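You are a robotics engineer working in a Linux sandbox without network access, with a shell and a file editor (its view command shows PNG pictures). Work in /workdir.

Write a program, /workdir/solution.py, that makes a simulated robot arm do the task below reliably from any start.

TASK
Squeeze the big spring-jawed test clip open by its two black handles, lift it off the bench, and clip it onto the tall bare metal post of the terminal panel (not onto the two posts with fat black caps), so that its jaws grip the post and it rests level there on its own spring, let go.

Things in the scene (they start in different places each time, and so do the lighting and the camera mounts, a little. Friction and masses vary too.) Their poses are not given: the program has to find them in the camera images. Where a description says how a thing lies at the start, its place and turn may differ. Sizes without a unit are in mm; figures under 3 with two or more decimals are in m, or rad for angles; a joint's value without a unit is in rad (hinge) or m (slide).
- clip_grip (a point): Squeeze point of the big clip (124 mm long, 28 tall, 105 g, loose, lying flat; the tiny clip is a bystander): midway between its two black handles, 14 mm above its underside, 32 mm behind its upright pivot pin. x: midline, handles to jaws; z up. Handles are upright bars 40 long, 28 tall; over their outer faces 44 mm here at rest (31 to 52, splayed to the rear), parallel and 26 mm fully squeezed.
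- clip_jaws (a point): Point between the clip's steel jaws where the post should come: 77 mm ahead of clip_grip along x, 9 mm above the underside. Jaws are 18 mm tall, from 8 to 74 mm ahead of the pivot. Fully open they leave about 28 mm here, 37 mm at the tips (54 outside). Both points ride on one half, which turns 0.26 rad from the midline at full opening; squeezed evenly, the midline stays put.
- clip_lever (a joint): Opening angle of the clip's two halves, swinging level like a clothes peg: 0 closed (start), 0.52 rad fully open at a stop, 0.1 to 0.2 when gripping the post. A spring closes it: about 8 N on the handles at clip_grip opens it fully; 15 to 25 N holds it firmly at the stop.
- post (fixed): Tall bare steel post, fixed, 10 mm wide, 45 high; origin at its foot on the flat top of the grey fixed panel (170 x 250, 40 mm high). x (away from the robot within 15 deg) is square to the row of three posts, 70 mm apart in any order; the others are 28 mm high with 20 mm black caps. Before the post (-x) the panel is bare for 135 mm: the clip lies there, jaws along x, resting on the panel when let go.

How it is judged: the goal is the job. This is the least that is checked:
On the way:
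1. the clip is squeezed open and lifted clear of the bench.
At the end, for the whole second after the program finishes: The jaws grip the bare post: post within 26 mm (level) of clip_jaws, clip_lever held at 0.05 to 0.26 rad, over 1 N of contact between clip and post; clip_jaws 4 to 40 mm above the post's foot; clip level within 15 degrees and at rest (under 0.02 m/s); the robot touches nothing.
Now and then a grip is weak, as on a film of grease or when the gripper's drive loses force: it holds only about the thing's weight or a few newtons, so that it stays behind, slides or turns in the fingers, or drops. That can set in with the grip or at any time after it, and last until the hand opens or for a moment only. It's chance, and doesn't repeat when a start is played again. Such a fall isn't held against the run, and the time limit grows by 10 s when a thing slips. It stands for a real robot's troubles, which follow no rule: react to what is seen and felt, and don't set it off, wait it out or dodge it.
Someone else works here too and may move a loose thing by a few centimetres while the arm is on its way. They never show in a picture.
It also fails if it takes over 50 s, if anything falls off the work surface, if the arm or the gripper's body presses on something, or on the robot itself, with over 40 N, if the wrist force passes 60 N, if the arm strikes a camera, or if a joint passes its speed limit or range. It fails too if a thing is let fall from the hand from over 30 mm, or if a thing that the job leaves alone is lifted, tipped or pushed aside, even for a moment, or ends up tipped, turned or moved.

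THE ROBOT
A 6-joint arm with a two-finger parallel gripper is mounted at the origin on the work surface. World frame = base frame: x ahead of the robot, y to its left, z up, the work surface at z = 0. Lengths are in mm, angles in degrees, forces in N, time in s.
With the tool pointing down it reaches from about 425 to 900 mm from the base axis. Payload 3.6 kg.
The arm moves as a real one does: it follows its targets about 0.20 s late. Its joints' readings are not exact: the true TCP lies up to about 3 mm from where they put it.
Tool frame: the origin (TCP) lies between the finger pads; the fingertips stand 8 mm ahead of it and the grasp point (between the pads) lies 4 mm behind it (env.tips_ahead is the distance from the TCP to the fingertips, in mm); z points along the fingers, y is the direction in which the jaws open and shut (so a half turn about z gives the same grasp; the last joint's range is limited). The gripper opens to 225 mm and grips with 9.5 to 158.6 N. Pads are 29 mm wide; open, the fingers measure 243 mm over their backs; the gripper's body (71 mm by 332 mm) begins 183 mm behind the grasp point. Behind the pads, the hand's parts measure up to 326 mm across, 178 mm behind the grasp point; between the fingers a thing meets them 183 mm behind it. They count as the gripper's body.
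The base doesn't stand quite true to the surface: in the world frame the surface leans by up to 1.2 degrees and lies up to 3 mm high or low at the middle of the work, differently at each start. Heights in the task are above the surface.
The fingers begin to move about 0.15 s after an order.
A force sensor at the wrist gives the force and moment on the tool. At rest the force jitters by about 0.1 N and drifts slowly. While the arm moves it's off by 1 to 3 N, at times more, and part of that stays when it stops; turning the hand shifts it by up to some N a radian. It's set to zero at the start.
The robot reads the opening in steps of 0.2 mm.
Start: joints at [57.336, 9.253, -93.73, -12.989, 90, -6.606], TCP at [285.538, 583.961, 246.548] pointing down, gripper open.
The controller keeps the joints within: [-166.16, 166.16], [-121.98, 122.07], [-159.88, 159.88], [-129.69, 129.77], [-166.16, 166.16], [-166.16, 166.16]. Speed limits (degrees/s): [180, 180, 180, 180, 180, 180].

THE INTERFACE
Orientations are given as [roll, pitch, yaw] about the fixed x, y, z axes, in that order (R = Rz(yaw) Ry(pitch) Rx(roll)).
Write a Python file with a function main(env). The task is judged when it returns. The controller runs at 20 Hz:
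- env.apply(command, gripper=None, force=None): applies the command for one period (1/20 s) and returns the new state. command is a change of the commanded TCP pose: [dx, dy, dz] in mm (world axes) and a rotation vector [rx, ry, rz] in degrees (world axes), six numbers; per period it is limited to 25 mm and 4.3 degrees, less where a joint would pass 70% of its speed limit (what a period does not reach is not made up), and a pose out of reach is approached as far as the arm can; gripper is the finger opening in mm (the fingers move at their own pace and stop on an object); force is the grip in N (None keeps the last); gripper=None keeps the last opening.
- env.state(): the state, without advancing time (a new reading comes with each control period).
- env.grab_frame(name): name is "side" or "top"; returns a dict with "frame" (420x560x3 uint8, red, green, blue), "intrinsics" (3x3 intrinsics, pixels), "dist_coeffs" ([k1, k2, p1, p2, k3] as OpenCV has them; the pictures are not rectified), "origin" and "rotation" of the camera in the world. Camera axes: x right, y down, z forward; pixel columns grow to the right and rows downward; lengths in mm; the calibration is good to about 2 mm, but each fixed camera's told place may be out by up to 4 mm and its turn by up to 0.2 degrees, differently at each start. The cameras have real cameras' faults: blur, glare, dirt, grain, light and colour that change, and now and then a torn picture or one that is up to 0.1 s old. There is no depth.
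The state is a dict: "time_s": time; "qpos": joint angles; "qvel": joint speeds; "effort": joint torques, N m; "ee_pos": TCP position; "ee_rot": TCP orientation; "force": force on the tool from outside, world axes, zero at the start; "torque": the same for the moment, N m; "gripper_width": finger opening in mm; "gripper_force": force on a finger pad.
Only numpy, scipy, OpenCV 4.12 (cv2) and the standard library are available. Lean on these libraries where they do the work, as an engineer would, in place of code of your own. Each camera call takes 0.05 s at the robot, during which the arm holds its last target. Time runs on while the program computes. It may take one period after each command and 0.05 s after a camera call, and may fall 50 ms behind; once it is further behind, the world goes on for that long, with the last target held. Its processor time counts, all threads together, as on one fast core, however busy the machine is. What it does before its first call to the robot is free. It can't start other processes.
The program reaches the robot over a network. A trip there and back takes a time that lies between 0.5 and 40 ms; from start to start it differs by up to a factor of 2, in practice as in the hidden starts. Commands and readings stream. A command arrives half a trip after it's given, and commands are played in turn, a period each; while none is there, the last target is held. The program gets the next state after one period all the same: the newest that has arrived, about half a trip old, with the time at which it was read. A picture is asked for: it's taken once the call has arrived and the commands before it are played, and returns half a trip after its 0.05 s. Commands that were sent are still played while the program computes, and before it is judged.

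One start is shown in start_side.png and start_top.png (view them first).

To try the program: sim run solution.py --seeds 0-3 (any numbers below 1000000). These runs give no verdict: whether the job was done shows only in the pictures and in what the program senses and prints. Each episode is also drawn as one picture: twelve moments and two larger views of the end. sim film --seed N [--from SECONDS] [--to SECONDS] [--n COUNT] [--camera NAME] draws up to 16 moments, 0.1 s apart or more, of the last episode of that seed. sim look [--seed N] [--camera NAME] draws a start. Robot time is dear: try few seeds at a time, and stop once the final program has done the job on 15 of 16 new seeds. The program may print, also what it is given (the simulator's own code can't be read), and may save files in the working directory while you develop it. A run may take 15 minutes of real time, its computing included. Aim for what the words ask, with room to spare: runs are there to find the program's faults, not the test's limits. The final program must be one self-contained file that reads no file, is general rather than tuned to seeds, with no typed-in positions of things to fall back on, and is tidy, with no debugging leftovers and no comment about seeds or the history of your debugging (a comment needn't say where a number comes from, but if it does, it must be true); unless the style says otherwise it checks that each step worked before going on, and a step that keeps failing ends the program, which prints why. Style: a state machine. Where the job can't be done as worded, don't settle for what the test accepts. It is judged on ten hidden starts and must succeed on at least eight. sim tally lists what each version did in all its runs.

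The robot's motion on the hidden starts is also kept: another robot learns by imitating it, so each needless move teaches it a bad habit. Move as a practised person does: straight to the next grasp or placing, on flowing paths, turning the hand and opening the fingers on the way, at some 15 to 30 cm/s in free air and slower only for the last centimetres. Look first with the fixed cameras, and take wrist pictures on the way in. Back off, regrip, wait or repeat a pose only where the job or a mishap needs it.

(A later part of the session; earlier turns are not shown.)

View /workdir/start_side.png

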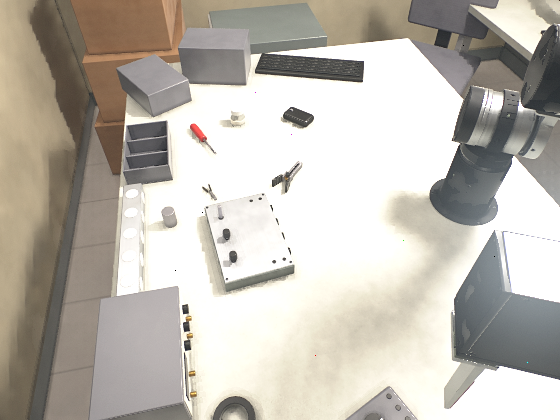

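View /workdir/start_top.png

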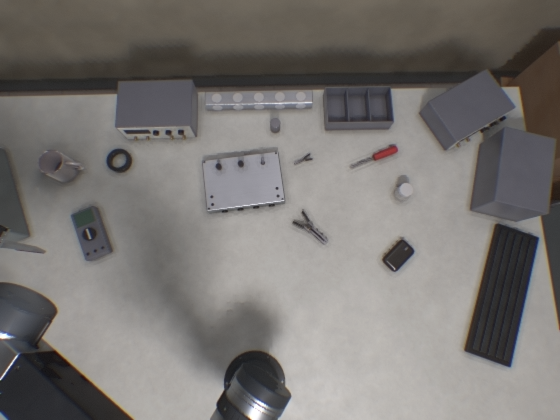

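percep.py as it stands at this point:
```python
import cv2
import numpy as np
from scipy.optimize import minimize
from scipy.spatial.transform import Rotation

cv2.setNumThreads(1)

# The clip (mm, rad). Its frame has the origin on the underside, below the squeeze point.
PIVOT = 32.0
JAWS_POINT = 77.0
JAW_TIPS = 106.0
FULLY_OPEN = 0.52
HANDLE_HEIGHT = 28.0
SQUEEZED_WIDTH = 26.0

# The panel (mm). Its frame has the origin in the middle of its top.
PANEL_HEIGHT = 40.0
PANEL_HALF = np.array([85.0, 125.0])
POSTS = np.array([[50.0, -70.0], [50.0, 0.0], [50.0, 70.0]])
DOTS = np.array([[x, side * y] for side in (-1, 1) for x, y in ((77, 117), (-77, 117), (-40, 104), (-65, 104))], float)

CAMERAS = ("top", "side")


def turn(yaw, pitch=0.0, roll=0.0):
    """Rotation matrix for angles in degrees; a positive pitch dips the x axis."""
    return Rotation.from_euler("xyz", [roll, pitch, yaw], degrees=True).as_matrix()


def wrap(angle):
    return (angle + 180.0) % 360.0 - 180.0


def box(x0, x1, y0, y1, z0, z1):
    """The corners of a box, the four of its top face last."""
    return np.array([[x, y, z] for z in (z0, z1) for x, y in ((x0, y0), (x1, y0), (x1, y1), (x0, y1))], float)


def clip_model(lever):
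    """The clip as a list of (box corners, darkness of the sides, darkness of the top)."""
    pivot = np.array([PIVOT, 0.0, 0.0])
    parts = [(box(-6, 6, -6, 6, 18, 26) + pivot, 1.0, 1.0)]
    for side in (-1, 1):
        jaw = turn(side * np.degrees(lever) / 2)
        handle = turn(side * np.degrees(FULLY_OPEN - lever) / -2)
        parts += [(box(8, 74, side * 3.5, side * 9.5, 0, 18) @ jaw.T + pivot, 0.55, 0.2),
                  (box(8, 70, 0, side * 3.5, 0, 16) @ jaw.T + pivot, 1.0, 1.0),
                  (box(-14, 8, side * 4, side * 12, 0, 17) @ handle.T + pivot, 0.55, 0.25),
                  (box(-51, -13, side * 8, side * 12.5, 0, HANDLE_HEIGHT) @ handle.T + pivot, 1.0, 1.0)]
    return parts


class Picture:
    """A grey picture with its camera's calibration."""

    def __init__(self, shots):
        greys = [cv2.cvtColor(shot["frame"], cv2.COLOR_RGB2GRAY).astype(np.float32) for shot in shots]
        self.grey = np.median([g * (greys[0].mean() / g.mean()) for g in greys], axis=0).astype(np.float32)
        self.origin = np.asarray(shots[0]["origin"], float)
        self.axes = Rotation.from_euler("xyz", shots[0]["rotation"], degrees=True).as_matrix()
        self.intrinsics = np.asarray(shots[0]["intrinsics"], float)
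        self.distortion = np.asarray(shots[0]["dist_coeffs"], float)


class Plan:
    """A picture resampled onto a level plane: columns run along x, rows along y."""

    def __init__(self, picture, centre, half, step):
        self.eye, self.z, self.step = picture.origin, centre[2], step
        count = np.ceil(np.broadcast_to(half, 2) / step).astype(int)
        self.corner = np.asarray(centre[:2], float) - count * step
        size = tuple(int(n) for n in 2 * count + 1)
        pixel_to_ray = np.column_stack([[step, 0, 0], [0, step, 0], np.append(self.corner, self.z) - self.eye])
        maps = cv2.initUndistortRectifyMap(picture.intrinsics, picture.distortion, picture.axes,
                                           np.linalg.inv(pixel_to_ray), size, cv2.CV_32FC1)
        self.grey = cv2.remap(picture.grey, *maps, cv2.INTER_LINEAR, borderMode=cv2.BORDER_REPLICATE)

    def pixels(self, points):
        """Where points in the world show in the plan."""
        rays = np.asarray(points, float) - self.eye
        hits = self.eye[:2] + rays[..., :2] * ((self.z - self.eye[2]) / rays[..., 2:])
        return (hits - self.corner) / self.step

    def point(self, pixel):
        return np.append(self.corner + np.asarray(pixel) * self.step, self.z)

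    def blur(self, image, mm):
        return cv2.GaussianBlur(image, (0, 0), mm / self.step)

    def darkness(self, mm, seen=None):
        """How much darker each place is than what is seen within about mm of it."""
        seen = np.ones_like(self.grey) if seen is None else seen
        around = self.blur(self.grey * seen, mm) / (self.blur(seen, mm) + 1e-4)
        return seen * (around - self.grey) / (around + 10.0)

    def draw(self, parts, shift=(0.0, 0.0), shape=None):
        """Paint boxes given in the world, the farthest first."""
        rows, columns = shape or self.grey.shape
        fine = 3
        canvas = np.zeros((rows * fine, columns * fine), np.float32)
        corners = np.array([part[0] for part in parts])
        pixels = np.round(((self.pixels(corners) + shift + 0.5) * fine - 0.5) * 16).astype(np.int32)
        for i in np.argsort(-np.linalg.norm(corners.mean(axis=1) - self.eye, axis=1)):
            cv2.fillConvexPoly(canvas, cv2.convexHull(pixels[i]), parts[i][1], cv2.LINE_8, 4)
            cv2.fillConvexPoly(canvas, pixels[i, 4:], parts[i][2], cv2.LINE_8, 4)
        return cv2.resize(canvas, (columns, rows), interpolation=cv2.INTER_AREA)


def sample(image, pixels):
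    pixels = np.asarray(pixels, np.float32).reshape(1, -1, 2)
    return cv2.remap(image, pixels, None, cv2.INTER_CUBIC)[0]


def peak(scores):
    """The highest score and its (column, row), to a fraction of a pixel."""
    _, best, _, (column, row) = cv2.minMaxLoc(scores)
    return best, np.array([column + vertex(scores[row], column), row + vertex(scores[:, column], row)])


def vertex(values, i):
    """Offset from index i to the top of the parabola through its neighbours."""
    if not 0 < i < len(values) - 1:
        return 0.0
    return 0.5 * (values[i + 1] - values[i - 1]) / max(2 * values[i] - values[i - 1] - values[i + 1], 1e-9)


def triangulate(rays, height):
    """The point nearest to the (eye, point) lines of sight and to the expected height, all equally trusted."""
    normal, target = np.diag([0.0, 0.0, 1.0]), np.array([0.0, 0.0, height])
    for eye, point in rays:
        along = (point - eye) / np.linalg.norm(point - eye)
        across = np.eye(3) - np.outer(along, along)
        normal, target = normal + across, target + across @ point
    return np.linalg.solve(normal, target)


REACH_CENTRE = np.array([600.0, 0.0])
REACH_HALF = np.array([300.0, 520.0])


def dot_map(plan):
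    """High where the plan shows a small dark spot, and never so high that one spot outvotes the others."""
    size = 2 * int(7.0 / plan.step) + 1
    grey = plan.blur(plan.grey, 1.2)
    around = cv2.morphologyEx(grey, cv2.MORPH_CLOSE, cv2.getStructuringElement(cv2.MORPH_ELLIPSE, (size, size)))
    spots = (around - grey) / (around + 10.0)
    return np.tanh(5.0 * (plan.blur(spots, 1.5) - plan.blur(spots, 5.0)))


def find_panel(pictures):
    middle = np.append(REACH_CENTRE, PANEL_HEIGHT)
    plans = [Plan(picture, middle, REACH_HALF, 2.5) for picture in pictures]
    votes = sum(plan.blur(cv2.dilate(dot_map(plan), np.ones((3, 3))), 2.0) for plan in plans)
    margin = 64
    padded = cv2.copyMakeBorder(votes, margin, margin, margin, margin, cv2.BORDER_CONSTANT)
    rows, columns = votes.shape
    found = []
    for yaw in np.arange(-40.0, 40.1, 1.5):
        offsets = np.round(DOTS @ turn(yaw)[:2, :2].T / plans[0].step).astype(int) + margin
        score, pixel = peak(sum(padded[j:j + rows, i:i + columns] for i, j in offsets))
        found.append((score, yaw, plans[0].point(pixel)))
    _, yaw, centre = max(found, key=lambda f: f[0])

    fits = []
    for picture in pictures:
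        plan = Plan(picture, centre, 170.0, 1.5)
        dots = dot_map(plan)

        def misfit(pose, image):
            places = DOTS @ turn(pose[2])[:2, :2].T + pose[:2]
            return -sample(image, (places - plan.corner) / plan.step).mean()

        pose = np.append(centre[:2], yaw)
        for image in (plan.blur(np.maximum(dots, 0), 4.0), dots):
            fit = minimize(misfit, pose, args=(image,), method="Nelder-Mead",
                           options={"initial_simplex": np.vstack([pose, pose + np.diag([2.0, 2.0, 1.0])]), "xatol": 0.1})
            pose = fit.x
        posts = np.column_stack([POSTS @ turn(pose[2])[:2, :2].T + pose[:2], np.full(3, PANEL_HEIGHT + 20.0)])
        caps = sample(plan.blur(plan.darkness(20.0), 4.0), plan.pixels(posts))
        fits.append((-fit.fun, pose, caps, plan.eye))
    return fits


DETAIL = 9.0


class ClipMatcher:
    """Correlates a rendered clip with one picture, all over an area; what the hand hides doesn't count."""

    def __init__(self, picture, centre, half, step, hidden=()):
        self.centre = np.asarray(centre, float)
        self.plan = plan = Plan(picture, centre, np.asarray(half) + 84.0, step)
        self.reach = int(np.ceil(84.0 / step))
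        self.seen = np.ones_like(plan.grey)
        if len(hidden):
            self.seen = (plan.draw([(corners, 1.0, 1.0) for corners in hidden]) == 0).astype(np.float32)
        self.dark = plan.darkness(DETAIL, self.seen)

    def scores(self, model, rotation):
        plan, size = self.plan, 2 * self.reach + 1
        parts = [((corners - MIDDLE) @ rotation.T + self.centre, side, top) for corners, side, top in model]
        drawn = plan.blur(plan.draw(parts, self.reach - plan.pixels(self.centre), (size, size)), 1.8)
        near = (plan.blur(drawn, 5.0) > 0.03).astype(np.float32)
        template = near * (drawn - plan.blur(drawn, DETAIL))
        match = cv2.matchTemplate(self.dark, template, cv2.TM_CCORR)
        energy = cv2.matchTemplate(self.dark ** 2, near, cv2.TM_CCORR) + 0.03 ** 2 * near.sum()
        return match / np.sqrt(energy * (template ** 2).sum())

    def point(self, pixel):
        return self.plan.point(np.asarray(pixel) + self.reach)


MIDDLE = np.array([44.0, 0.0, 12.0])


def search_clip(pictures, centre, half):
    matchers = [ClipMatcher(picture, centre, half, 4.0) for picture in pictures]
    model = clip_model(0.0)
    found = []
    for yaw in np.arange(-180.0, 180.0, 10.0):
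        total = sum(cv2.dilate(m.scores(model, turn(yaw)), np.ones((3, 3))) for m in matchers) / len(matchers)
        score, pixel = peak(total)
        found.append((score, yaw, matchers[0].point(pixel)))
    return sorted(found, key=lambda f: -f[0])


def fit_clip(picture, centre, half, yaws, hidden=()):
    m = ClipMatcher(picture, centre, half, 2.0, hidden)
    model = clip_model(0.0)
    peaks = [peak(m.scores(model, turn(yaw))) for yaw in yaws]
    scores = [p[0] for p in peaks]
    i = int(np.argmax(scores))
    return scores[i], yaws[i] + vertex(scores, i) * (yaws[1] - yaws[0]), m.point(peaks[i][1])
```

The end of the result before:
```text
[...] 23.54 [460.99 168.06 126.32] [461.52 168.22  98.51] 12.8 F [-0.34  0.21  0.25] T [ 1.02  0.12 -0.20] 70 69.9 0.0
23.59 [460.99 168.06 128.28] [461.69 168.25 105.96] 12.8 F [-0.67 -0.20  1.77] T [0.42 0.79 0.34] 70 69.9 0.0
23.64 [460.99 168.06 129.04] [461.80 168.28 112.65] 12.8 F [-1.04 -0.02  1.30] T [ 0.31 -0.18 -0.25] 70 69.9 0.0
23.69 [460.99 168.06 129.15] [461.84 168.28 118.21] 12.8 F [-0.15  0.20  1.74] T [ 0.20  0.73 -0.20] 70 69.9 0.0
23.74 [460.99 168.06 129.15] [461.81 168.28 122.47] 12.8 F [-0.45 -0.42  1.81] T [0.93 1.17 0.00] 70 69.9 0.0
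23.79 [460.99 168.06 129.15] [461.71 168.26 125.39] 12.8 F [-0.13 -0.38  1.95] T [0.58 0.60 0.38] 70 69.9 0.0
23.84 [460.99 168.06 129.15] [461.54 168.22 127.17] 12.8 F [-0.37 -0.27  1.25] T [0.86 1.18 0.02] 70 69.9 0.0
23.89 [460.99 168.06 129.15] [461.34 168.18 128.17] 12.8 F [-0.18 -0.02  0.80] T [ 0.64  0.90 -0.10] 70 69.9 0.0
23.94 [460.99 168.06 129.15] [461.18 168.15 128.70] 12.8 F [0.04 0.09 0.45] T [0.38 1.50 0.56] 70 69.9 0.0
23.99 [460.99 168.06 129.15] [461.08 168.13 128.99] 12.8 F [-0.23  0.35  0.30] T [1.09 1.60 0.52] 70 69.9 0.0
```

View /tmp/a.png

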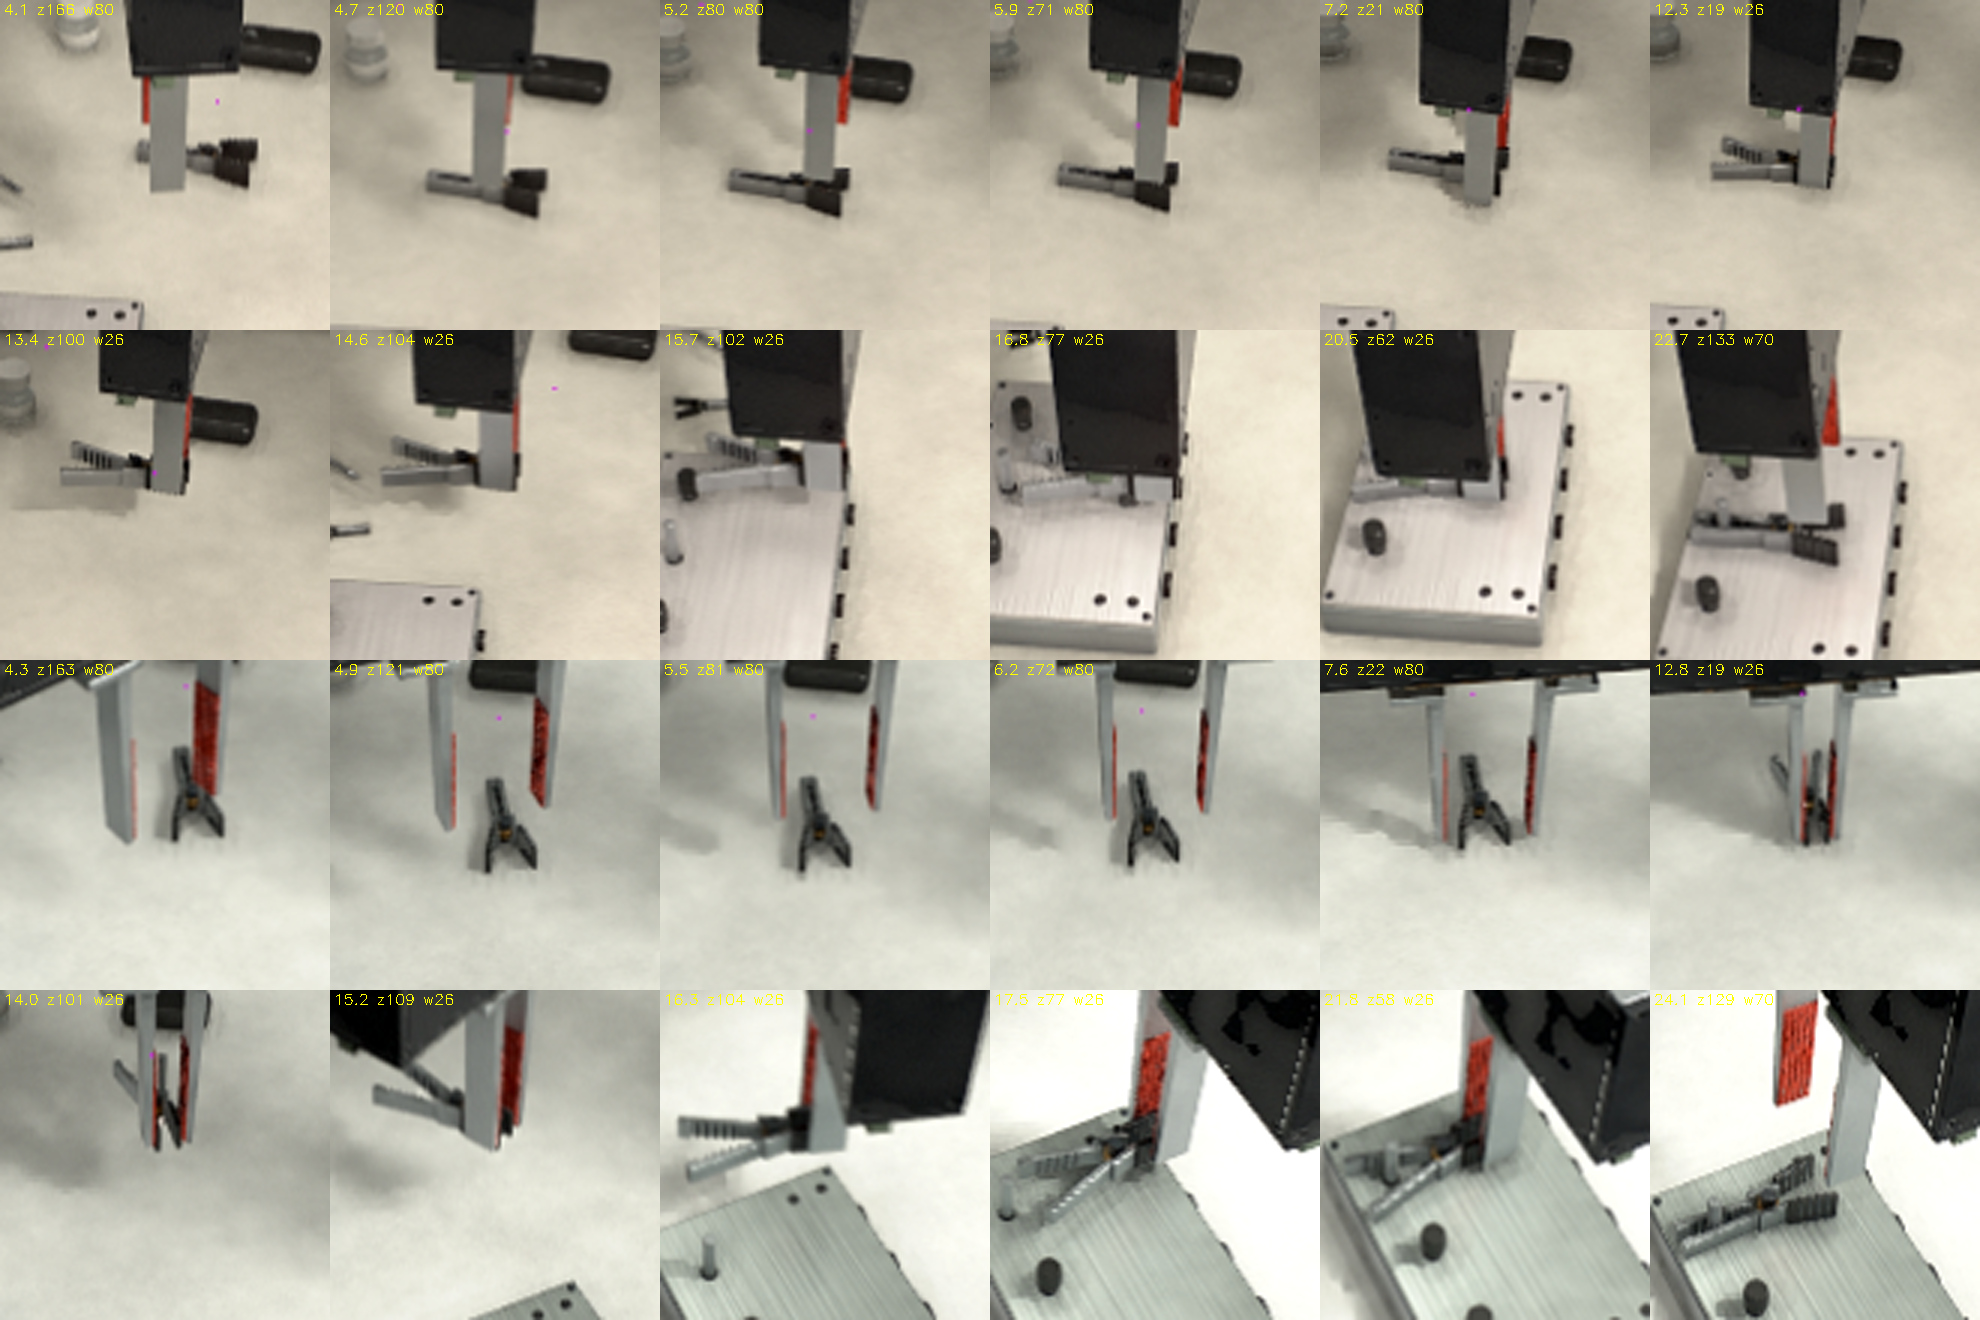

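```bash
cd /workdir; python3 - <<'E'
import pickle,glob,numpy as np
from scipy.optimize import least_squares,fsolve
S=[s for f in glob.glob('logs/*') for *_,s in pickle.load(open(f,'rb'))[0]]
q=np.radians([s['qpos'] for s in S]);p=np.array([s['ee_pos'] for s in S]);yaw=np.array([s['ee_rot'][2] for s in S])
print(np.degrees(q).min(0),np.degrees(q).max(0))
u=p[:,0]*np.cos(q[:,0])+p[:,1]*np.sin(q[:,0]);v=-p[:,0]*np.sin(q[:,0])+p[:,1]*np.cos(q[:,0])
print('v',v.mean(),v.std(),'yaw',(np.degrees(q[:,0]-q[:,5])-yaw).std())
def fk(x,q2,q3):
    return x[0]+x[1]*np.sin(q2)+x[2]*np.sin(q2-q3), x[3]+x[1]*np.cos(q2)+x[2]*np.cos(q2-q3)
r=least_squares(lambda x:np.concatenate([fk(x,q[:,1],q[:,2])[0]-u,fk(x,q[:,1],q[:,2])[1]-p[:,2]]),[100,400,400,0]);print(r.x,np.abs(r.fun).max())
for z in(20,60,120,200):
  for R in (330,360,390,425):
    s=fsolve(lambda a:np.array(fk(r.x,*a))-[np.sqrt(R*R-v.mean()**2),z],[0,-2]);d=np.degrees(s);print(z,R,d.round(1),(90-d[0]+d[1]).round(1))
E
```

```text
[ -42.7228243    -8.43969733 -145.4846988   -65.28968933   89.97420238
  -20.63004527] [ 57.33659031  19.0066918  -93.75263126 -12.97303472  90.00404947
  66.62662086]
v 74.78516171269091 0.035790421768666245 yaw 0.0001477063448306558
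[241.26738416 427.34169282 344.42823171 -97.87316009] 3.3752496015260363
20 330 [ -12.  -162.6] -60.6
20 360 [  -6.1 -159.1] -63.1
20 390 [  -1.3 -155.3] -63.9
20 425 [   3.3 -150.4] -63.7
60 330 [ -24.  -156.5] -42.4
60 360 [ -17.1 -153.8] -46.7
60 390 [ -11.2 -150.5] -49.4
60 425 [  -5.3 -146.3] -51.0
120 330 [ -33.4 -147.2] -23.8
120 360 [ -26.7 -145.1] -28.4
120 390 [ -20.7 -142.6] -31.9
120 425 [ -14.4 -139.1] -34.7
200 330 [ -37.8 -134.4] -6.6
200 360 [ -32.2 -132.9] -10.7
200 390 [ -26.8 -130.8] -14.0
200 425 [ -20.8 -128. ] -17.1
```

```bash
cd /workdir; cat > solution.py <<'E'
"""Squeeze the big test clip open and clip it onto the bare post of the terminal panel.

A state machine runs the job:

    survey -> approach -> squeeze -> carry -> slide_on -> set_down -> release -> verify

A clip that sits badly in the fingers is laid down (put_down); one that was laid down, lost or
moved out of sight is searched for (look_again) and picked up anew.

Lengths are in mm, angles in degrees (the clip's lever in rad), forces in N, times in s.
"""
from dataclasses import dataclass

import cv2
import numpy as np
from scipy.optimize import minimize
from scipy.spatial.transform import Rotation

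cv2.setNumThreads(1)

# The clip. Its frame has the origin on the underside, below the squeeze point, and x towards the jaws.
PIVOT = np.array([32.0, 0.0, 0.0])
JAWS_POINT = np.array([77.0, 0.0, 0.0])
CLIP_MIDDLE = np.array([44.0, 0.0, 12.0])
JAW_TIPS = 106.0
SQUEEZED_WIDTH = 26.0
LEVER_CLOSED, LEVER_ON_POST, LEVER_OPEN = 0.0, 0.15, 0.52

# The panel. Its frame has the origin in the middle of its top. The dots are its screws and sockets.
PANEL_HEIGHT = 40.0
PANEL_HALF = np.array([85.0, 125.0])
POST_HEIGHT = 45.0
POSTS = np.array([[50.0, y, 0.0] for y in (-70.0, 0.0, 70.0)])
DOTS = np.array([[x, side * y] for side in (-1.0, 1.0) for x, y in ((77, 117), (-77, 117), (-40, 104), (-65, 104))])

# Seeing.
CAMERAS = ("top", "side")
SEARCH_CENTRE = np.array([600.0, 0.0])
SEARCH_HALF = np.array([300.0, 520.0])
DETAIL = 9.0                # shading smoother than this is ignored when matching the clip
MIN_PANEL_SCORE = 0.45
MIN_CAP_CONTRAST = 0.08
MIN_CLIP_SCORE = 0.45

# Moving.
PERIOD = 0.05
ARM_LAG = 0.25
TRAVEL_SPEED = 280.0
CARRY_SPEED = 230.0
TURN_SPEED = 75.0
TOUCH_SPEED = 14.0
LAST_JOINT_RANGE = 164.0
HOVER = 45.0                # height above the grasp at which the last look is taken
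LOOK_HEIGHT = 200.0

# Gripping.
GRIP_FORCE = 22.0
OPENINGS = (78.0, 70.0, 62.0)
SHUT = 10.0
TIP_CLEARANCE = 11.0        # the arm is too stiff to let a fingertip meet the bench
SQUEEZE_CREEP = 4.0         # the pivot moves this far forward as the handles come together
BUMP_FORCE = 10.0

MAX_GRASPS = 5
MAX_TRIES = 3
TIME_LIMIT = 50.0


class GiveUp(Exception):
    """A step keeps failing; the message says why."""


# ---------------------------------------------------------------- geometry

def turn(yaw, pitch=0.0):
    """A rotation matrix; a positive pitch dips the x axis."""
    return Rotation.from_euler("yz", [pitch, yaw], degrees=True).as_matrix()


def wrap(angle):
    return (angle + 180.0) % 360.0 - 180.0


def up(height):
    return np.array([0.0, 0.0, height])


@dataclass
class Pose:
    """A level frame in the world."""
    origin: np.ndarray
    yaw: float

    def to_world(self, points):
        return np.asarray(points, float) @ turn(self.yaw).T + self.origin

    def to_local(self, points):
        return (np.asarray(points, float) - self.origin) @ turn(self.yaw)

    def shifted(self, offset):
        return Pose(self.to_world(offset), self.yaw)


def box(x0, x1, y0, y1, z0, z1):
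    """The corners of a box, the four of its top face last."""
    return np.array([[x, y, z] for z in (z0, z1) for x, y in ((x0, y0), (x1, y0), (x1, y1), (x0, y1))], float)


def clip_model(lever):
    """The clip's parts as boxes, and how dark the sides and the top of each look."""
    boxes, shades = [box(-6, 6, -6, 6, 18, 26)], [(1.0, 1.0)]
    for side in (-1, 1):
        jaw = turn(side * np.degrees(lever) / 2).T
        handle = turn(side * np.degrees(lever - LEVER_OPEN) / 2).T
        boxes += [box(8, 74, side * 3.5, side * 9.5, 0, 18) @ jaw,
                  box(8, 70, 0, side * 3.5, 0, 16) @ jaw,
                  box(-14, 8, side * 4, side * 12, 0, 17) @ handle,
                  box(-51, -13, side * 8, side * 12.5, 0, 28) @ handle]
        shades += [(0.55, 0.2), (1.0, 1.0), (0.55, 0.25), (1.0, 1.0)]
    return np.array(boxes) + PIVOT, shades


def finger_boxes(opening, margin):
    """The two fingers, around the TCP, with x along the pads' width and z up."""
    return np.array([box(-14.5 - margin, 14.5 + margin, side * (opening / 2 - margin),
                         side * (opening / 2 + 9 + margin), -8 - margin, 185) for side in (-1, 1)])


def hand_boxes(state):
    """The fingers, the gripper's body and the wrist in the world, a little oversize."""
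    boxes = [*finger_boxes(state["gripper_width"], 4.0), box(-42, 42, -172, 172, 172, 310), box(-50, 50, -50, 50, 310, 520)]
    return Pose(np.asarray(state["ee_pos"]), state["ee_rot"][2]).to_world(boxes)


def triangulate(sights, height):
    """The point nearest to some (eye, point) lines of sight and to an expected height, all equally trusted."""
    normal, target = np.diag(up(1.0)), up(height)
    for eye, point in sights:
        along = (point - eye) / np.linalg.norm(point - eye)
        across = np.eye(3) - np.outer(along, along)
        normal, target = normal + across, target + across @ point
    return np.linalg.solve(normal, target)


def along_sight(eye, points, height):
    """Where the lines of sight through some points meet a level plane."""
    rays = np.asarray(points, float) - eye
    return eye + rays * ((height - eye[2]) / rays[..., 2:])


# ---------------------------------------------------------------- pictures

class Picture:
    """The median of one camera's shots, in grey, with the calibration."""

    def __init__(self, shots):
        greys = [cv2.cvtColor(shot["frame"], cv2.COLOR_RGB2GRAY).astype(np.float32) for shot in shots]
        self.grey = greys[0] if len(greys) == 1 else np.median([g * (greys[0].mean() / g.mean()) for g in greys], axis=0)
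        self.eye = np.asarray(shots[0]["origin"], float)
        self.axes = Rotation.from_euler("xyz", shots[0]["rotation"], degrees=True).as_matrix()
        self.intrinsics = np.asarray(shots[0]["intrinsics"], float)
        self.distortion = np.asarray(shots[0]["dist_coeffs"], float)


class Plan:
    """A picture resampled onto the level plane through centre: columns run along x, rows along y."""

    def __init__(self, picture, centre, half, step):
        count = np.ceil(np.broadcast_to(half, 2) / step).astype(int)
        self.eye, self.step = picture.eye, step
        self.corner = centre - np.append(count * step, 0.0)
        pixel_to_ray = np.column_stack([[step, 0, 0], [0, step, 0], self.corner - self.eye])
        maps = cv2.initUndistortRectifyMap(picture.intrinsics, picture.distortion, picture.axes,
                                           np.linalg.inv(pixel_to_ray), (2 * count + 1).tolist(), cv2.CV_32FC1)
        self.grey = cv2.remap(picture.grey, *maps, cv2.INTER_LINEAR, borderMode=cv2.BORDER_REPLICATE)

    def pixels(self, points):
        return (along_sight(self.eye, points, self.corner[2]) - self.corner)[..., :2] / self.step

    def point(self, pixel):
        return self.corner + np.append(pixel * self.step, 0.0)

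    def sample(self, image, points):
        return cv2.remap(image, self.pixels(points)[None].astype(np.float32), None, cv2.INTER_CUBIC)[0]

    def blur(self, image, sigma):
        return cv2.GaussianBlur(image, (0, 0), sigma / self.step)

    def darkness(self, sigma, seen):
        """How much darker each seen place is than its seen surroundings."""
        around = self.blur(self.grey * seen, sigma) / (self.blur(seen, sigma) + 1e-4)
        return seen * (around - self.grey) / (around + 10.0)

    def dots(self):
        """High on small dark spots, but never so high that one spot outvotes several."""
        size = 2 * int(7.0 / self.step) + 1
        grey = self.blur(self.grey, 1.2)
        around = cv2.morphologyEx(grey, cv2.MORPH_CLOSE, cv2.getStructuringElement(cv2.MORPH_ELLIPSE, (size, size)))
        spots = (around - grey) / (around + 10.0)
        return np.tanh(5.0 * (self.blur(spots, 1.5) - self.blur(spots, 5.0)))

    def draw(self, boxes, shades, shape, shift=0.0):
        """Paint boxes given in the world, the farthest first."""
        fine = 3
        canvas = np.zeros((shape[0] * fine, shape[1] * fine), np.float32)
        corners = np.round(((self.pixels(boxes) + shift + 0.5) * fine - 0.5) * 16).astype(np.int32)
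        for i in np.argsort(-np.linalg.norm(boxes.mean(axis=1) - self.eye, axis=1)):
            cv2.fillConvexPoly(canvas, cv2.convexHull(corners[i]), shades[i][0], cv2.LINE_8, 4)
            cv2.fillConvexPoly(canvas, corners[i, 4:], shades[i][1], cv2.LINE_8, 4)
        return cv2.resize(canvas, shape[::-1], interpolation=cv2.INTER_AREA)


def vertex(values, i):
    """The offset from index i to the top of the parabola through it and its neighbours."""
    if not 0 < i < len(values) - 1:
        return 0.0
    return 0.5 * (values[i + 1] - values[i - 1]) / max(2 * values[i] - values[i - 1] - values[i + 1], 1e-9)


def peak(scores):
    """The highest score and its (column, row), to a fraction of a pixel."""
    _, best, _, (column, row) = cv2.minMaxLoc(scores)
    return best, np.array([column + vertex(scores[row], column), row + vertex(scores[:, column], row)])


def widen(scores):
    """Let peaks overlap although the two cameras disagree by some millimetres."""
    return cv2.dilate(scores, np.ones((3, 3)))


@dataclass
class Sighting:
    """A thing as the cameras place it together, and as the side camera alone does."""
    score: float
    pose: Pose
    side_pose: Pose


def fuse(pictures, fits, height):
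    """Join the two cameras' (score, pose) fits of one thing."""
    (top_score, top), (side_score, side) = fits
    origin = triangulate([(picture.eye, pose.origin) for picture, (_, pose) in zip(pictures, fits)], height)
    return Sighting((top_score + side_score) / 2, Pose(origin, top.yaw + wrap(side.yaw - top.yaw) / 2), side)


# ---------------------------------------------------------------- finding the panel

def guess_panel(pictures):
    """Roughly where the panel's pattern of dots lies."""
    plans = [Plan(picture, np.append(SEARCH_CENTRE, PANEL_HEIGHT), SEARCH_HALF, 2.5) for picture in pictures]
    votes = sum(plan.blur(widen(plan.dots()), 2.0) for plan in plans)
    rows, columns = votes.shape
    margin = int(np.linalg.norm(PANEL_HALF) / plans[0].step)
    padded = np.pad(votes, margin)
    guesses = []
    for yaw in np.arange(-45.0, 45.1, 1.5):
        offsets = np.round(DOTS @ turn(yaw)[:2, :2].T / plans[0].step).astype(int) + margin
        score, pixel = peak(sum(padded[j:j + rows, i:i + columns] for i, j in offsets))
        guesses.append((score, Pose(plans[0].point(pixel), yaw)))
    return max(guesses, key=lambda guess: guess[0])[1]


def fit_panel(plan, guess):
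    """The (score, pose) that puts the panel's dots best on the dark spots of one picture."""
    dots, places = plan.dots(), np.pad(DOTS, ((0, 0), (0, 1)))

    def pose(values):
        return Pose(np.append(values[:2], PANEL_HEIGHT), values[2])

    def misfit(values, image):
        return -plan.sample(image, pose(values).to_world(places)).mean()

    values = np.append(guess.origin[:2], guess.yaw)
    for image in (plan.blur(np.maximum(dots, 0.0), 4.0), dots):
        simplex = np.vstack([values, values + np.diag([2.0, 2.0, 1.0])])
        fit = minimize(misfit, values, args=(image,), method="Nelder-Mead", options={"initial_simplex": simplex, "xatol": 0.1})
        values = fit.x
    return -fit.fun, pose(values)


def find_panel(pictures):
    """The panel's sighting and the bare post's place on it, or None if either is unclear."""
    guess = guess_panel(pictures)
    plans = [Plan(picture, guess.origin, 170.0, 1.5) for picture in pictures]
    fits = [fit_panel(plan, guess) for plan in plans]
    panel = fuse(pictures, fits, PANEL_HEIGHT)
    caps = np.mean([plan.sample(plan.blur(plan.darkness(20.0, np.ones_like(plan.grey)), 4.0), pose.to_world(POSTS + up(20.0)))
                    for plan, (_, pose) in zip(plans, fits)], axis=0)
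    palest, second, _ = np.argsort(caps)
    if panel.score < MIN_PANEL_SCORE or caps[second] - caps[palest] < MIN_CAP_CONTRAST:
        return None
    return panel, POSTS[palest]


# ---------------------------------------------------------------- finding the clip

class ClipMatcher:
    """Correlates a drawn clip with one picture, for all places of its middle within half of centre."""

    RADIUS = 84.0

    def __init__(self, picture, centre, half, step, lever, hand=None):
        self.centre = centre
        self.boxes, self.shades = clip_model(lever)
        self.plan = Plan(picture, centre, np.add(half, self.RADIUS), step)
        self.reach = int(np.ceil(self.RADIUS / step))
        self.seen = np.ones_like(self.plan.grey)
        if hand is not None:
            self.seen[self.plan.draw(hand, [(1.0, 1.0)] * len(hand), self.seen.shape) > 0] = 0.0
        self.dark = self.plan.darkness(DETAIL, self.seen)

    def scores(self, yaw, pitch=0.0):
        """Normalised correlation over what the hand leaves in sight; low where that is little."""
        plan, size = self.plan, 2 * self.reach + 1
        boxes = (self.boxes - CLIP_MIDDLE) @ turn(yaw, pitch).T + self.centre
        drawn = plan.blur(plan.draw(boxes, self.shades, (size, size), self.reach - plan.pixels(self.centre)), 1.8)
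        near = (plan.blur(drawn, 5.0) > 0.03).astype(np.float32)
        template = near * (drawn - plan.blur(drawn, DETAIL))
        match = cv2.matchTemplate(self.dark, template, cv2.TM_CCORR)
        contrast = cv2.matchTemplate(self.dark ** 2, near, cv2.TM_CCORR) + 0.03 ** 2 * near.sum()
        expected = (template ** 2).sum()
        if not self.seen.all():
            expected = 0.15 * expected + 0.85 * cv2.matchTemplate(self.seen, template ** 2, cv2.TM_CCORR)
        return match / np.sqrt(contrast * expected)

    def point(self, pixel):
        return self.plan.point(pixel + self.reach)

    def fit(self, yaw, spread, spacing=4.0):
        """The best (score, pose of the clip's middle) within spread of a heading."""
        yaws = yaw + np.arange(-spread, spread + 0.1, spacing)
        scores, pixels = zip(*(peak(self.scores(candidate)) for candidate in yaws))
        i = int(np.argmax(scores))
        return scores[i], Pose(self.point(pixels[i]), yaws[i] + spacing * vertex(scores, i))


def find_clip(pictures, floor):
    """The best sighting of the middle of a clip that lies flat at about the height floor."""
    height = floor + CLIP_MIDDLE[2]
    matchers = [ClipMatcher(picture, np.append(SEARCH_CENTRE, height), SEARCH_HALF, 4.0, LEVER_CLOSED) for picture in pictures]
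    guesses = []
    for yaw in np.arange(-180.0, 180.0, 10.0):
        score, pixel = peak(sum(widen(matcher.scores(yaw)) for matcher in matchers))
        guesses.append((score, yaw, matchers[0].point(pixel)))
    sightings = []
    for _, yaw, middle in sorted(guesses, key=lambda guess: -guess[0])[:6]:
        fits = [ClipMatcher(picture, middle, 14.0, 2.0, LEVER_CLOSED).fit(yaw, 12.0) for picture in pictures]
        sightings.append(fuse(pictures, fits, height))
    return max(sightings, key=lambda sighting: sighting.score)


def find_dip(picture, held, hand):
    """How far the jaws of the open clip hang below level, given its proper pose; None if that can't be seen."""
    fits = []
    for pitch in (0.0, 10.0, 20.0, 32.0, 45.0, 60.0, 75.0, 90.0):
        middle = held.origin + up(20.0) + turn(held.yaw, pitch) @ (CLIP_MIDDLE - up(20.0))
        fits.append((ClipMatcher(picture, middle, 14.0, 2.5, LEVER_OPEN, hand).scores(held.yaw, pitch).max(), pitch))
    print("  dip", np.round([f[0] for f in fits], 2))  # DEV
    score, pitch = max(fits)
    if score < MIN_CLIP_SCORE:
        return None
    return pitch if score > fits[0][0] + 0.1 else 0.0


# ---------------------------------------------------------------- moving

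def to_polar(pose):
    x, y, z = pose.origin
    return np.array([np.hypot(x, y), np.degrees(np.arctan2(y, x)), z, pose.yaw])


def from_polar(polar):
    radius, bearing, z, yaw = polar
    return Pose(turn(bearing) @ [radius, 0.0, z], yaw)


@dataclass
class Stroke:
    """A change of (radius, bearing, height, yaw) at a steady pace between two smooth ramps."""
    change: np.ndarray
    start: float
    duration: float
    ramp: float

    def remaining(self, time):
        ramp = min(self.ramp, self.duration / 2)

        def run_up(t):
            t = max(t, 0.0)
            return t / 2 - ramp / (2 * np.pi) * np.sin(np.pi * t / ramp) if t < ramp else t - ramp / 2

        t, steady = min(time - self.start, self.duration), self.duration - ramp
        return self.change * (1.0 - (run_up(t) - run_up(t - steady)) / steady)


class Arm:
    """Moves the downward hand along sums of overlapping strokes, which gives flowing paths around the base."""

    RAMP = 0.6

    def __init__(self, env):
        self.env, self.state = env, env.state()
        self.target = self.goal = to_polar(self.pose)
        self.strokes, self.clock = [], 0.0
        self.opening = None
        self.side_offset = Pose(np.zeros(3), self.state["qpos"][0]).to_local(self.pose.origin)[1]

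    @property
    def pose(self):
        return Pose(np.asarray(self.state["ee_pos"], float), self.state["ee_rot"][2])

    @property
    def force(self):
        return np.asarray(self.state["force"], float)

    @property
    def width(self):
        return self.state["gripper_width"]

    @property
    def time_to_go(self):
        return max((stroke.start + stroke.duration - self.clock for stroke in self.strokes), default=0.0)

    def reachable(self, pose):
        """The pose with the nearest yaw that the last joint allows, counted so as to turn within its range."""
        radius, bearing, _, yaw = to_polar(pose)
        first_joint = bearing - np.degrees(np.arcsin(self.side_offset / radius))
        return Pose(pose.origin, first_joint - np.clip(wrap(first_joint - yaw), -LAST_JOINT_RANGE, LAST_JOINT_RANGE))

    def add(self, change, duration, delay=0.0, ramp=RAMP):
        self.strokes.append(Stroke(change, self.clock + delay, duration, ramp))
        self.goal = self.goal + change
        return delay + duration

    def move_over(self, pose, speed, delay=0.0, ramp=RAMP):
        """Plan a level move and turn; returns how long from now it ends."""
        change = (to_polar(self.reachable(pose)) - self.goal) * [1, 1, 0, 1]
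        length = np.hypot(change[0], np.radians(change[1]) * (self.goal[0] + max(change[0], 0.0)))
        steady = max(length / speed, abs(change[3]) / TURN_SPEED, abs(change[3] - change[1]) / (1.5 * TURN_SPEED))
        return self.add(change, self.duration(steady, ramp), delay, ramp)

    def move_to_height(self, height, speed, delay=0.0, ramp=RAMP, end=None):
        """Plan a vertical move that starts after delay, or later so as to finish at end; returns when it ends."""
        change = height - self.goal[2]
        duration = self.duration(abs(change) / speed, ramp)
        if end is not None:
            delay = max(delay, end - duration)
        return self.add(np.array([0.0, 0.0, change, 0.0]), duration, delay, ramp)

    @staticmethod
    def duration(steady, ramp):
        """The time for a stroke that would take steady without ramps; short strokes get short ramps."""
        return max(steady + ramp if steady > ramp else 2 * np.sqrt(steady * ramp), 2 * PERIOD)

    def step(self):
        self.clock += PERIOD
        self.strokes = [stroke for stroke in self.strokes if self.clock < stroke.start + stroke.duration]
        target = self.goal - sum(stroke.remaining(self.clock) for stroke in self.strokes)
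        shift = from_polar(target).origin - from_polar(self.target).origin
        self.state = self.env.apply([*shift, 0.0, 0.0, target[3] - self.target[3]], gripper=self.opening, force=GRIP_FORCE)
        self.target = target

    def run(self, until=None, linger=0.0):
        """Play the strokes and linger (if negative, leave that much unplayed); True if until() broke it off."""
        for _ in range(int(np.ceil((self.time_to_go + linger) / PERIOD - 1e-6))):
            self.step()
            if until is not None and until():
                return True
        return False

    def stop(self):
        self.strokes, self.goal = [], self.target

    def give_way(self):
        """Stop, and draw the target back to where the hand is, so that it presses no further."""
        self.stop()
        change = to_polar(self.pose) - self.goal
        self.add(change * [1, 1, 1, 0], 2 * PERIOD)

    def pictures(self, shots):
        frames = [[self.env.grab_frame(name) for name in CAMERAS] for _ in range(shots)]
        return [Picture(camera) for camera in zip(*frames)]

    def glance(self):
        """One picture from the side camera, which sees under the hand."""
        return Picture([self.env.grab_frame("side")])


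# ---------------------------------------------------------------- the job

class Job:
    """Each state is a method that returns the next state, or None when the job is done."""

    def __init__(self, env):
        self.arm = Arm(env)
        self.tips_ahead = env.tips_ahead
        self.panel = self.post = self.post_on_panel = None
        self.clip = None            # the latest sighting of the loose clip's middle
        self.grasp = None           # the hand's pose when it took the clip
        self.dip = 0.0              # how far the held clip's jaws hang down
        self.grasps = 0

    def run(self):
        state = self.survey
        while state is not None:
            print("%.2f" % self.arm.state["time_s"], state.__name__, self.arm.pose.origin.round(1), self.arm.width)  # DEV
            state = state()

    def note(self, message):
        print(f"{self.arm.state['time_s']:.1f} s: {message}")

    # ------------------------------------------------------------ helpers

    @property
    def hand_height(self):
        """The TCP's height above the underside of the clip it holds."""
        return TIP_CLEARANCE + self.tips_ahead

    def before_post(self, distance, height):
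        """The hand's pose that holds the clip this far short of its place on the post, and this high."""
        return self.post.shifted([-JAWS_POINT[0] - SQUEEZE_CREEP - distance, 0.0, height + self.hand_height])

    def squeezed(self):
        return abs(self.arm.width - SQUEEZED_WIDTH) < 1.5

    def bumped(self):
        return np.linalg.norm(self.arm.force) > BUMP_FORCE

    def disturbed(self):
        return self.bumped() or not self.squeezed()

    def over_panel(self, points):
        return bool(np.any(np.all(np.abs(self.panel.pose.to_local(points)[..., :2]) < PANEL_HALF, axis=-1)))

    def choose_grasp(self):
        """Set the hand's pose at the handles, and the widest opening that keeps the fingers off the panel."""
        self.grasp = self.arm.reachable(self.clip.pose.shifted(up(self.hand_height) - CLIP_MIDDLE))
        on_bench = self.grasp.origin[2] < self.panel.pose.origin[2]
        for opening in OPENINGS:
            if not (on_bench and self.over_panel(self.grasp.to_world(finger_boxes(opening, 3.0)))):
                self.arm.opening = opening
                return
        raise GiveUp("the clip lies too close to the panel for a finger to reach its handle")

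    def follow_clip(self):
        """Update the loose clip's pose from the side camera; returns how far it has moved, None if unseen."""
        was = self.clip.side_pose
        for _ in range(MAX_TRIES):
            matcher = ClipMatcher(self.arm.glance(), was.origin, 70.0, 2.5, LEVER_CLOSED, hand_boxes(self.arm.state))
            score, now = matcher.fit(was.yaw, 36.0, 6.0)
            print("  follow %.2f" % score, (now.origin - was.origin).round(1), round(now.yaw - was.yaw, 1))  # DEV
            if score >= MIN_CLIP_SCORE:
                shift, swing = now.origin - was.origin, now.yaw - was.yaw
                moved = np.linalg.norm(shift) + abs(np.radians(swing)) * CLIP_MIDDLE[0]
                if moved > 5.0:
                    self.clip = Sighting(score, Pose(self.clip.pose.origin + shift, self.clip.pose.yaw + swing), now)
                    return moved
                return 0.0
        return None

    def hangs_down(self):
        """Look whether the clip has turned in the fingers."""
        picture = self.arm.glance()
        held = self.arm.pose.shifted([SQUEEZE_CREEP, 0.0, -self.hand_height])
        self.dip = find_dip(picture, held, hand_boxes(self.arm.state)) or 0.0
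        return self.dip > 15.0

    def on_post(self, side_pose):
        """Whether a clip whose middle the side camera sees at side_pose has the post between its jaws."""
        post = self.panel.side_pose.to_world(self.post_on_panel)
        offset = side_pose.shifted(JAWS_POINT - CLIP_MIDDLE).to_local(post)
        print("  on_post", offset.round(1), round(side_pose.yaw - self.post.yaw, 1))  # DEV
        return abs(offset[0]) < 20.0 and abs(offset[1]) < 7.0

    # ------------------------------------------------------------ states

    def survey(self):
        for _ in range(MAX_TRIES):
            pictures = self.arm.pictures(3)
            found, self.clip = find_panel(pictures), find_clip(pictures, 0.0)
            if found is not None and self.clip.score >= MIN_CLIP_SCORE:
                self.panel, self.post_on_panel = found
                self.post = self.panel.pose.shifted(self.post_on_panel)
                print("  post", self.post.origin.round(1), round(self.post.yaw, 1), "clip", self.clip.pose.origin.round(1), round(self.clip.pose.yaw, 1), "%.2f %.2f" % (self.panel.score, self.clip.score))  # DEV
                return self.approach
        raise GiveUp("can't make out the " + ("panel and its bare post" if found is None else "clip"))

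    def approach(self):
        """Swing over the handles, see on the way in whether the clip is still there, and go down around them."""
        arm = self.arm
        self.grasps += 1
        if self.grasps > MAX_GRASPS:
            raise GiveUp(f"the clip isn't on the post after {MAX_GRASPS} tries to pick it up")
        self.choose_grasp()
        arrival = arm.move_over(self.grasp, TRAVEL_SPEED)
        arm.move_to_height(self.grasp.origin[2] + HOVER, 150.0, end=arrival + 0.4, ramp=0.5)
        arm.run(linger=-0.15)
        for _ in range(MAX_TRIES):
            moved = self.follow_clip()
            if moved is None:
                self.note("the clip isn't where it was")
                return self.look_again
            if moved == 0.0:
                break
            self.note(f"the clip has moved by {moved:.0f} mm")
            self.choose_grasp()
            arm.move_over(self.grasp, 150.0, ramp=0.35)
            arm.run()
        arm.move_to_height(self.grasp.origin[2], 80.0, ramp=0.25)
        if arm.run(self.bumped):
            self.note("a finger met something on the way down")
            arm.give_way()
            return self.look_again
        return self.squeeze

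    def squeeze(self):
        arm = self.arm
        arm.opening = SHUT
        self.dip = 0.0
        if arm.run(lambda: self.squeezed() and arm.state["gripper_force"] > 0.6 * GRIP_FORCE, linger=1.3):
            return self.carry
        self.note(f"the handles didn't squeeze shut: the fingers stand at {arm.width:.0f} mm")
        return self.let_go

    def carry(self):
        """Lift the clip over the height of the posts and bring it in line with the bare one."""
        arm = self.arm
        lined_up = self.before_post(55.0, POST_HEIGHT + 12.0)
        arm.move_to_height(lined_up.origin[2], 160.0, ramp=0.35)
        arm.move_over(lined_up, CARRY_SPEED, delay=0.45)
        for unplayed in (arm.time_to_go - 0.65, 0.35):
            if arm.run(self.disturbed, linger=-unplayed) or self.hangs_down():
                return self.mishap
        return self.slide_on

    def slide_on(self):
        """Swoop down and forward so that the open jaws pass either side of the post."""
        arm = self.arm
        for _ in range(MAX_TRIES):
            goal = self.before_post(0.0, 9.0)
            arm.move_to_height(goal.origin[2], 90.0, delay=0.05, ramp=0.4)
            arm.move_over(goal, 65.0, delay=arm.time_to_go - 0.7, ramp=0.35)
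            if not arm.run(lambda: np.linalg.norm(arm.force) > 6.0 or not self.squeezed()):
                return self.set_down
            push, twist = arm.force @ turn(self.post.yaw), arm.state["torque"][2]
            arm.give_way()
            if not self.squeezed() or push[2] > np.hypot(*push[:2]):
                return self.mishap
            self.note("a jaw met the post")
            head_on = -push[0] > abs(push[1])
            self.post = self.post.shifted([0.0, np.copysign(16.0 if head_on else 7.0, twist), 0.0])
            arm.move_over(arm.pose.shifted([-15.0, 0.0, 0.0]), 65.0, ramp=0.2)
            arm.move_over(self.before_post(45.0, 0.0), 65.0, delay=0.3, ramp=0.3)
            arm.run()
        return self.mishap

    def set_down(self):
        """Lower the clip until the panel bears it, but not so far that the fingertips could reach the panel."""
        arm = self.arm
        arm.move_to_height(self.before_post(0.0, 4.0 - TIP_CLEARANCE).origin[2], TOUCH_SPEED, ramp=0.1)
        touched = arm.run(lambda: arm.force[2] > 2.5 or not self.squeezed(), linger=ARM_LAG)
        print("  touch", touched, round(arm.pose.origin[2] - self.before_post(0, 0).origin[2], 1), arm.force.round(1))  # DEV
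        if touched:
            arm.give_way()
        return self.release

    def release(self):
        arm = self.arm
        arm.opening = OPENINGS[0]
        if not arm.run(lambda: arm.width > OPENINGS[-1], linger=1.5):
            raise GiveUp("the fingers don't open")
        arm.move_to_height(arm.goal[2] + 100.0, 170.0, ramp=0.35)
        arm.move_over(arm.pose.shifted([-35.0, 0.0, 0.0]), 100.0, delay=0.35, ramp=0.3)
        arm.run(linger=0.1)
        return self.verify

    def verify(self):
        expected = self.panel.side_pose.shifted(self.post_on_panel - JAWS_POINT + CLIP_MIDDLE)
        for _ in range(MAX_TRIES):
            matcher = ClipMatcher(self.arm.glance(), expected.origin, 35.0, 2.0, LEVER_ON_POST, hand_boxes(self.arm.state))
            score, seen = matcher.fit(expected.yaw, 24.0)
            print("  verify %.2f" % score)  # DEV
            if score >= MIN_CLIP_SCORE and self.on_post(seen):
                self.note("the clip is on the post")
                return None
        self.note("the clip can't be seen on the post")
        return self.look_again

    def mishap(self):
        """The hold on the clip has changed: find out whether it is still in the fingers."""
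        arm = self.arm
        if self.bumped():
            arm.give_way()
        else:
            arm.stop()
        arm.run(linger=ARM_LAG)
        if arm.width < SHUT + 2.0:
            self.note("the clip has slipped out of the fingers")
            return self.look_again
        self.hangs_down()
        self.note(f"the clip sits badly in the fingers: opening {arm.width:.0f} mm, jaws {self.dip:.0f} degrees down")
        return self.put_down

    def put_down(self):
        """Lay the clip on the nearer place known to be free, drawing it back so that hanging jaws fold forward."""
        arm = self.arm
        spot = min((self.grasp, self.before_post(42.0, 0.0)), key=lambda pose: np.linalg.norm((pose.origin - arm.pose.origin)[:2]))
        dip = np.radians(self.dip)
        arm.move_over(spot.shifted([JAW_TIPS * (1.0 - np.cos(dip)), 0.0, 0.0]), 150.0, ramp=0.35)
        arm.move_to_height(spot.origin[2] + 3.0, 80.0, delay=max(arm.time_to_go - 0.2, 0.0), ramp=0.35)
        arm.move_over(spot, 80.0, delay=0.0, ramp=0.35)
        if arm.run(lambda: self.bumped() or arm.width < SHUT + 2.0, linger=ARM_LAG):
            arm.give_way()
        return self.let_go

    def let_go(self):
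        arm = self.arm
        arm.opening = OPENINGS[0]
        arm.run(lambda: arm.width > OPENINGS[-1], linger=1.0)
        return self.look_again

    def look_again(self):
        """Take the arm out of both cameras' way and search the bench and the panel for the clip."""
        arm = self.arm
        aside = from_polar(arm.goal + [0.0, -35.0, 0.0, -35.0])
        arm.move_to_height(LOOK_HEIGHT, 200.0, ramp=0.35)
        arm.move_over(aside, TRAVEL_SPEED, delay=0.5)
        arm.run()
        for _ in range(MAX_TRIES):
            pictures = arm.pictures(1)
            self.clip = max((find_clip(pictures, floor) for floor in (0.0, self.panel.pose.origin[2])), key=lambda s: s.score)
            print("  again %.2f" % self.clip.score, self.clip.pose)  # DEV
            if self.clip.score >= MIN_CLIP_SCORE:
                return self.approach
        raise GiveUp("can't find the clip lying flat on the bench or the panel")


def main(env):
    try:
        Job(env).run()
    except GiveUp as reason:
        print(f"Giving up: {reason}")
E
cat > go.sh <<'E'
cat solution.py $2 rec_tail.py > dev_run.py; sim run dev_run.py --seeds $1
E
sh go.sh 0-3
```

```text
seed 0: ran (15.22 s, 0.28 s of it while the program computed)
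  peaks (forces smoothed over 0.04 s; joint_speed as a share of its limit): {'wrist_N': 18.31, 'joint_speed': 0.2}
  printed:
    LOG logs/20627821408.pkl
    0.00 survey [285.4 583.7 246. ] 224.84799999999998
      post [703.4  10.5  41.5] -14.0 clip [ 454.4 -298.7   12. ] -22.0 0.77 0.78
    0.00 approach [285.4 583.7 246. ] 224.84799999999998
      follow 0.79 [ 0.2 -0.6  0. ] 0.2
    6.52 squeeze [ 413.6 -282.1   24.7] 78.016
    7.12 carry [ 413.8 -282.3   19.8] 25.944
      dip [0.57 0.51 0.23 0.11 0.11 0.12 0.07 0.04]
      dip [0.18 0.17 0.19 0.13 0.25 0.31 0.21 0.34]
    9.64 slide_on [562.5  -6.7 118.5] 25.944
    11.21 set_down [622.5  31.3  70.6] 25.944
      touch True 2.8 [-0.9  0.3 10.3]
    12.06 release [626.9  30.3  63.3] 25.944
    13.71 verify [596.9  36.9 165.5] 78.016
      verify 0.79
      on_post [ 0.2 -0.7  0. ] -1.1
    13.7 s: the clip is on the post
seed 1: ran (14.82 s, 0.28 s of it while the program computed)
  peaks (forces smoothed over 0.04 s; joint_speed as a share of its limit): {'wrist_N': 18.73, 'joint_speed': 0.26}
  printed:
    LOG logs/20627761753.pkl
    0.00 survey [285.4 583.7 246. ] 224.84799999999998
      post [538.1 185.7  41.3] 12.8 clip [ 432.8 -198.1   13.4] -95.7 0.79 0.80
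    0.00 approach [285.4 583.7 246. ] 224.84799999999998
      follow 0.80 [0.2 0.2 0. ] 0.2
    6.04 squeeze [ 437.2 -154.2   27.5] 78.016
    6.69 carry [ 437.5 -154.4   21.2] 26.128
      dip [0.46 0.36 0.29 0.28 0.24 0.27 0.23 0.25]
      dip [0.64 0.66 0.56 0.39 0.16 0.28 0.18 0.2 ]
    8.94 slide_on [430.   99.4 116.8] 26.128
    10.53 set_down [454.5 166.9  69.6] 26.128
      touch True 0.0 [-2.2 -0.4  6.3]
    11.53 release [460.1 168.1  60.3] 25.944
    13.23 verify [427.5 161.9 160.2] 78.016
      verify 0.76
      on_post [-3.2 -0.1  0. ] -2.1
    13.2 s: the clip is on the post
seed 2: ran (15.96 s, 0.28 s of it while the program computed)
  peaks (forces smoothed over 0.04 s; joint_speed as a share of its limit): {'wrist_N': 24.61, 'joint_speed': 0.31}; upsets: ['clip was moved 19 mm at 4.7 s']
  printed:
    LOG logs/20627761788.pkl
    0.00 survey [285.4 583.7 246. ] 224.84799999999998
      post [624.7  74.8  40.3] -11.9 clip [ 589.1 -276.2   10.4] -155.7 0.79 0.80
    0.00 approach [285.4 583.7 246. ] 224.84799999999998
      follow 0.83 [17.4 -8.6  0. ] -0.0
    5.3 s: the clip has moved by 19 mm
      follow 0.83 [-0.7  0.1  0. ] -0.3
    6.81 squeeze [ 646.7 -267.1   23.9] 78.016
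    7.46 carry [ 646.8 -267.2   18.2] 25.576
      dip [0.62 0.43 0.3  0.23 0.1  0.1  0.07 0.08]
      dip [0.26 0.26 0.21 0.18 0.12 0.14 0.12 0.22]
    10.29 slide_on [521.8  71.9 118.2] 25.576
    11.88 set_down [543.5  92.9  70.1] 25.576
      touch True 3.1 [-3.2  0.4 14.7]
    12.73 release [547.8  91.9  62.4] 25.576
    14.38 verify [517.4  97.5 163.9] 78.016
      verify 0.67
      on_post [-9.  -1.7  0. ] -1.1
    14.4 s: the clip is on the post
seed 3: ran (16.57 s, 0.29 s of it while the program computed)
  peaks (forces smoothed over 0.04 s; joint_speed as a share of its limit): {'wrist_N': 25.67, 'joint_speed': 0.15}; upsets: ['clip was moved 25 mm at 4.5 s']
  printed:
    LOG logs/20627789595.pkl
    0.00 survey [285.4 583.7 246. ] 224.84799999999998
      post [660.8 214.2  40.1] 2.2 clip [ 592.5 -366.7   11.6] -84.7 0.72 0.76
    0.00 approach [285.4 583.7 246. ] 224.84799999999998
      follow 0.77 [-13.6  22.2   0. ] -0.3
    5.5 s: the clip has moved by 26 mm
      follow 0.79 [0.  0.1 0. ] 0.3
    7.02 squeeze [ 575.2 -300.3   24.8] 78.016
    7.67 carry [ 575.4 -300.4   19.3] 25.76
      dip [0.48 0.45 0.26 0.25 0.22 0.19 0.25 0.18]
      dip [0.45 0.48 0.47 0.45 0.3  0.14 0.08 0.16]
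    10.94 slide_on [548.5 170.8 118.7] 25.76
    12.53 set_down [577.1 211.6  69.3] 25.76
      touch True 3.0 [-3.7  0.4 15.3]
    13.38 release [582.  212.   62.2] 25.576
    15.03 verify [551.9 209.9 164.3] 78.016
      verify 0.80
      on_post [1.1 0.2 0. ] -0.2
    15.0 s: the clip is on the post
seed 0 drawn, picture: /workdir/pics/film_24_0.png
seed 1 drawn, picture: /workdir/pics/film_24_1.png
seed 2 drawn, picture: /workdir/pics/film_24_2.png
seed 3 drawn, picture: /workdir/pics/film_24_3.png
4 run
```

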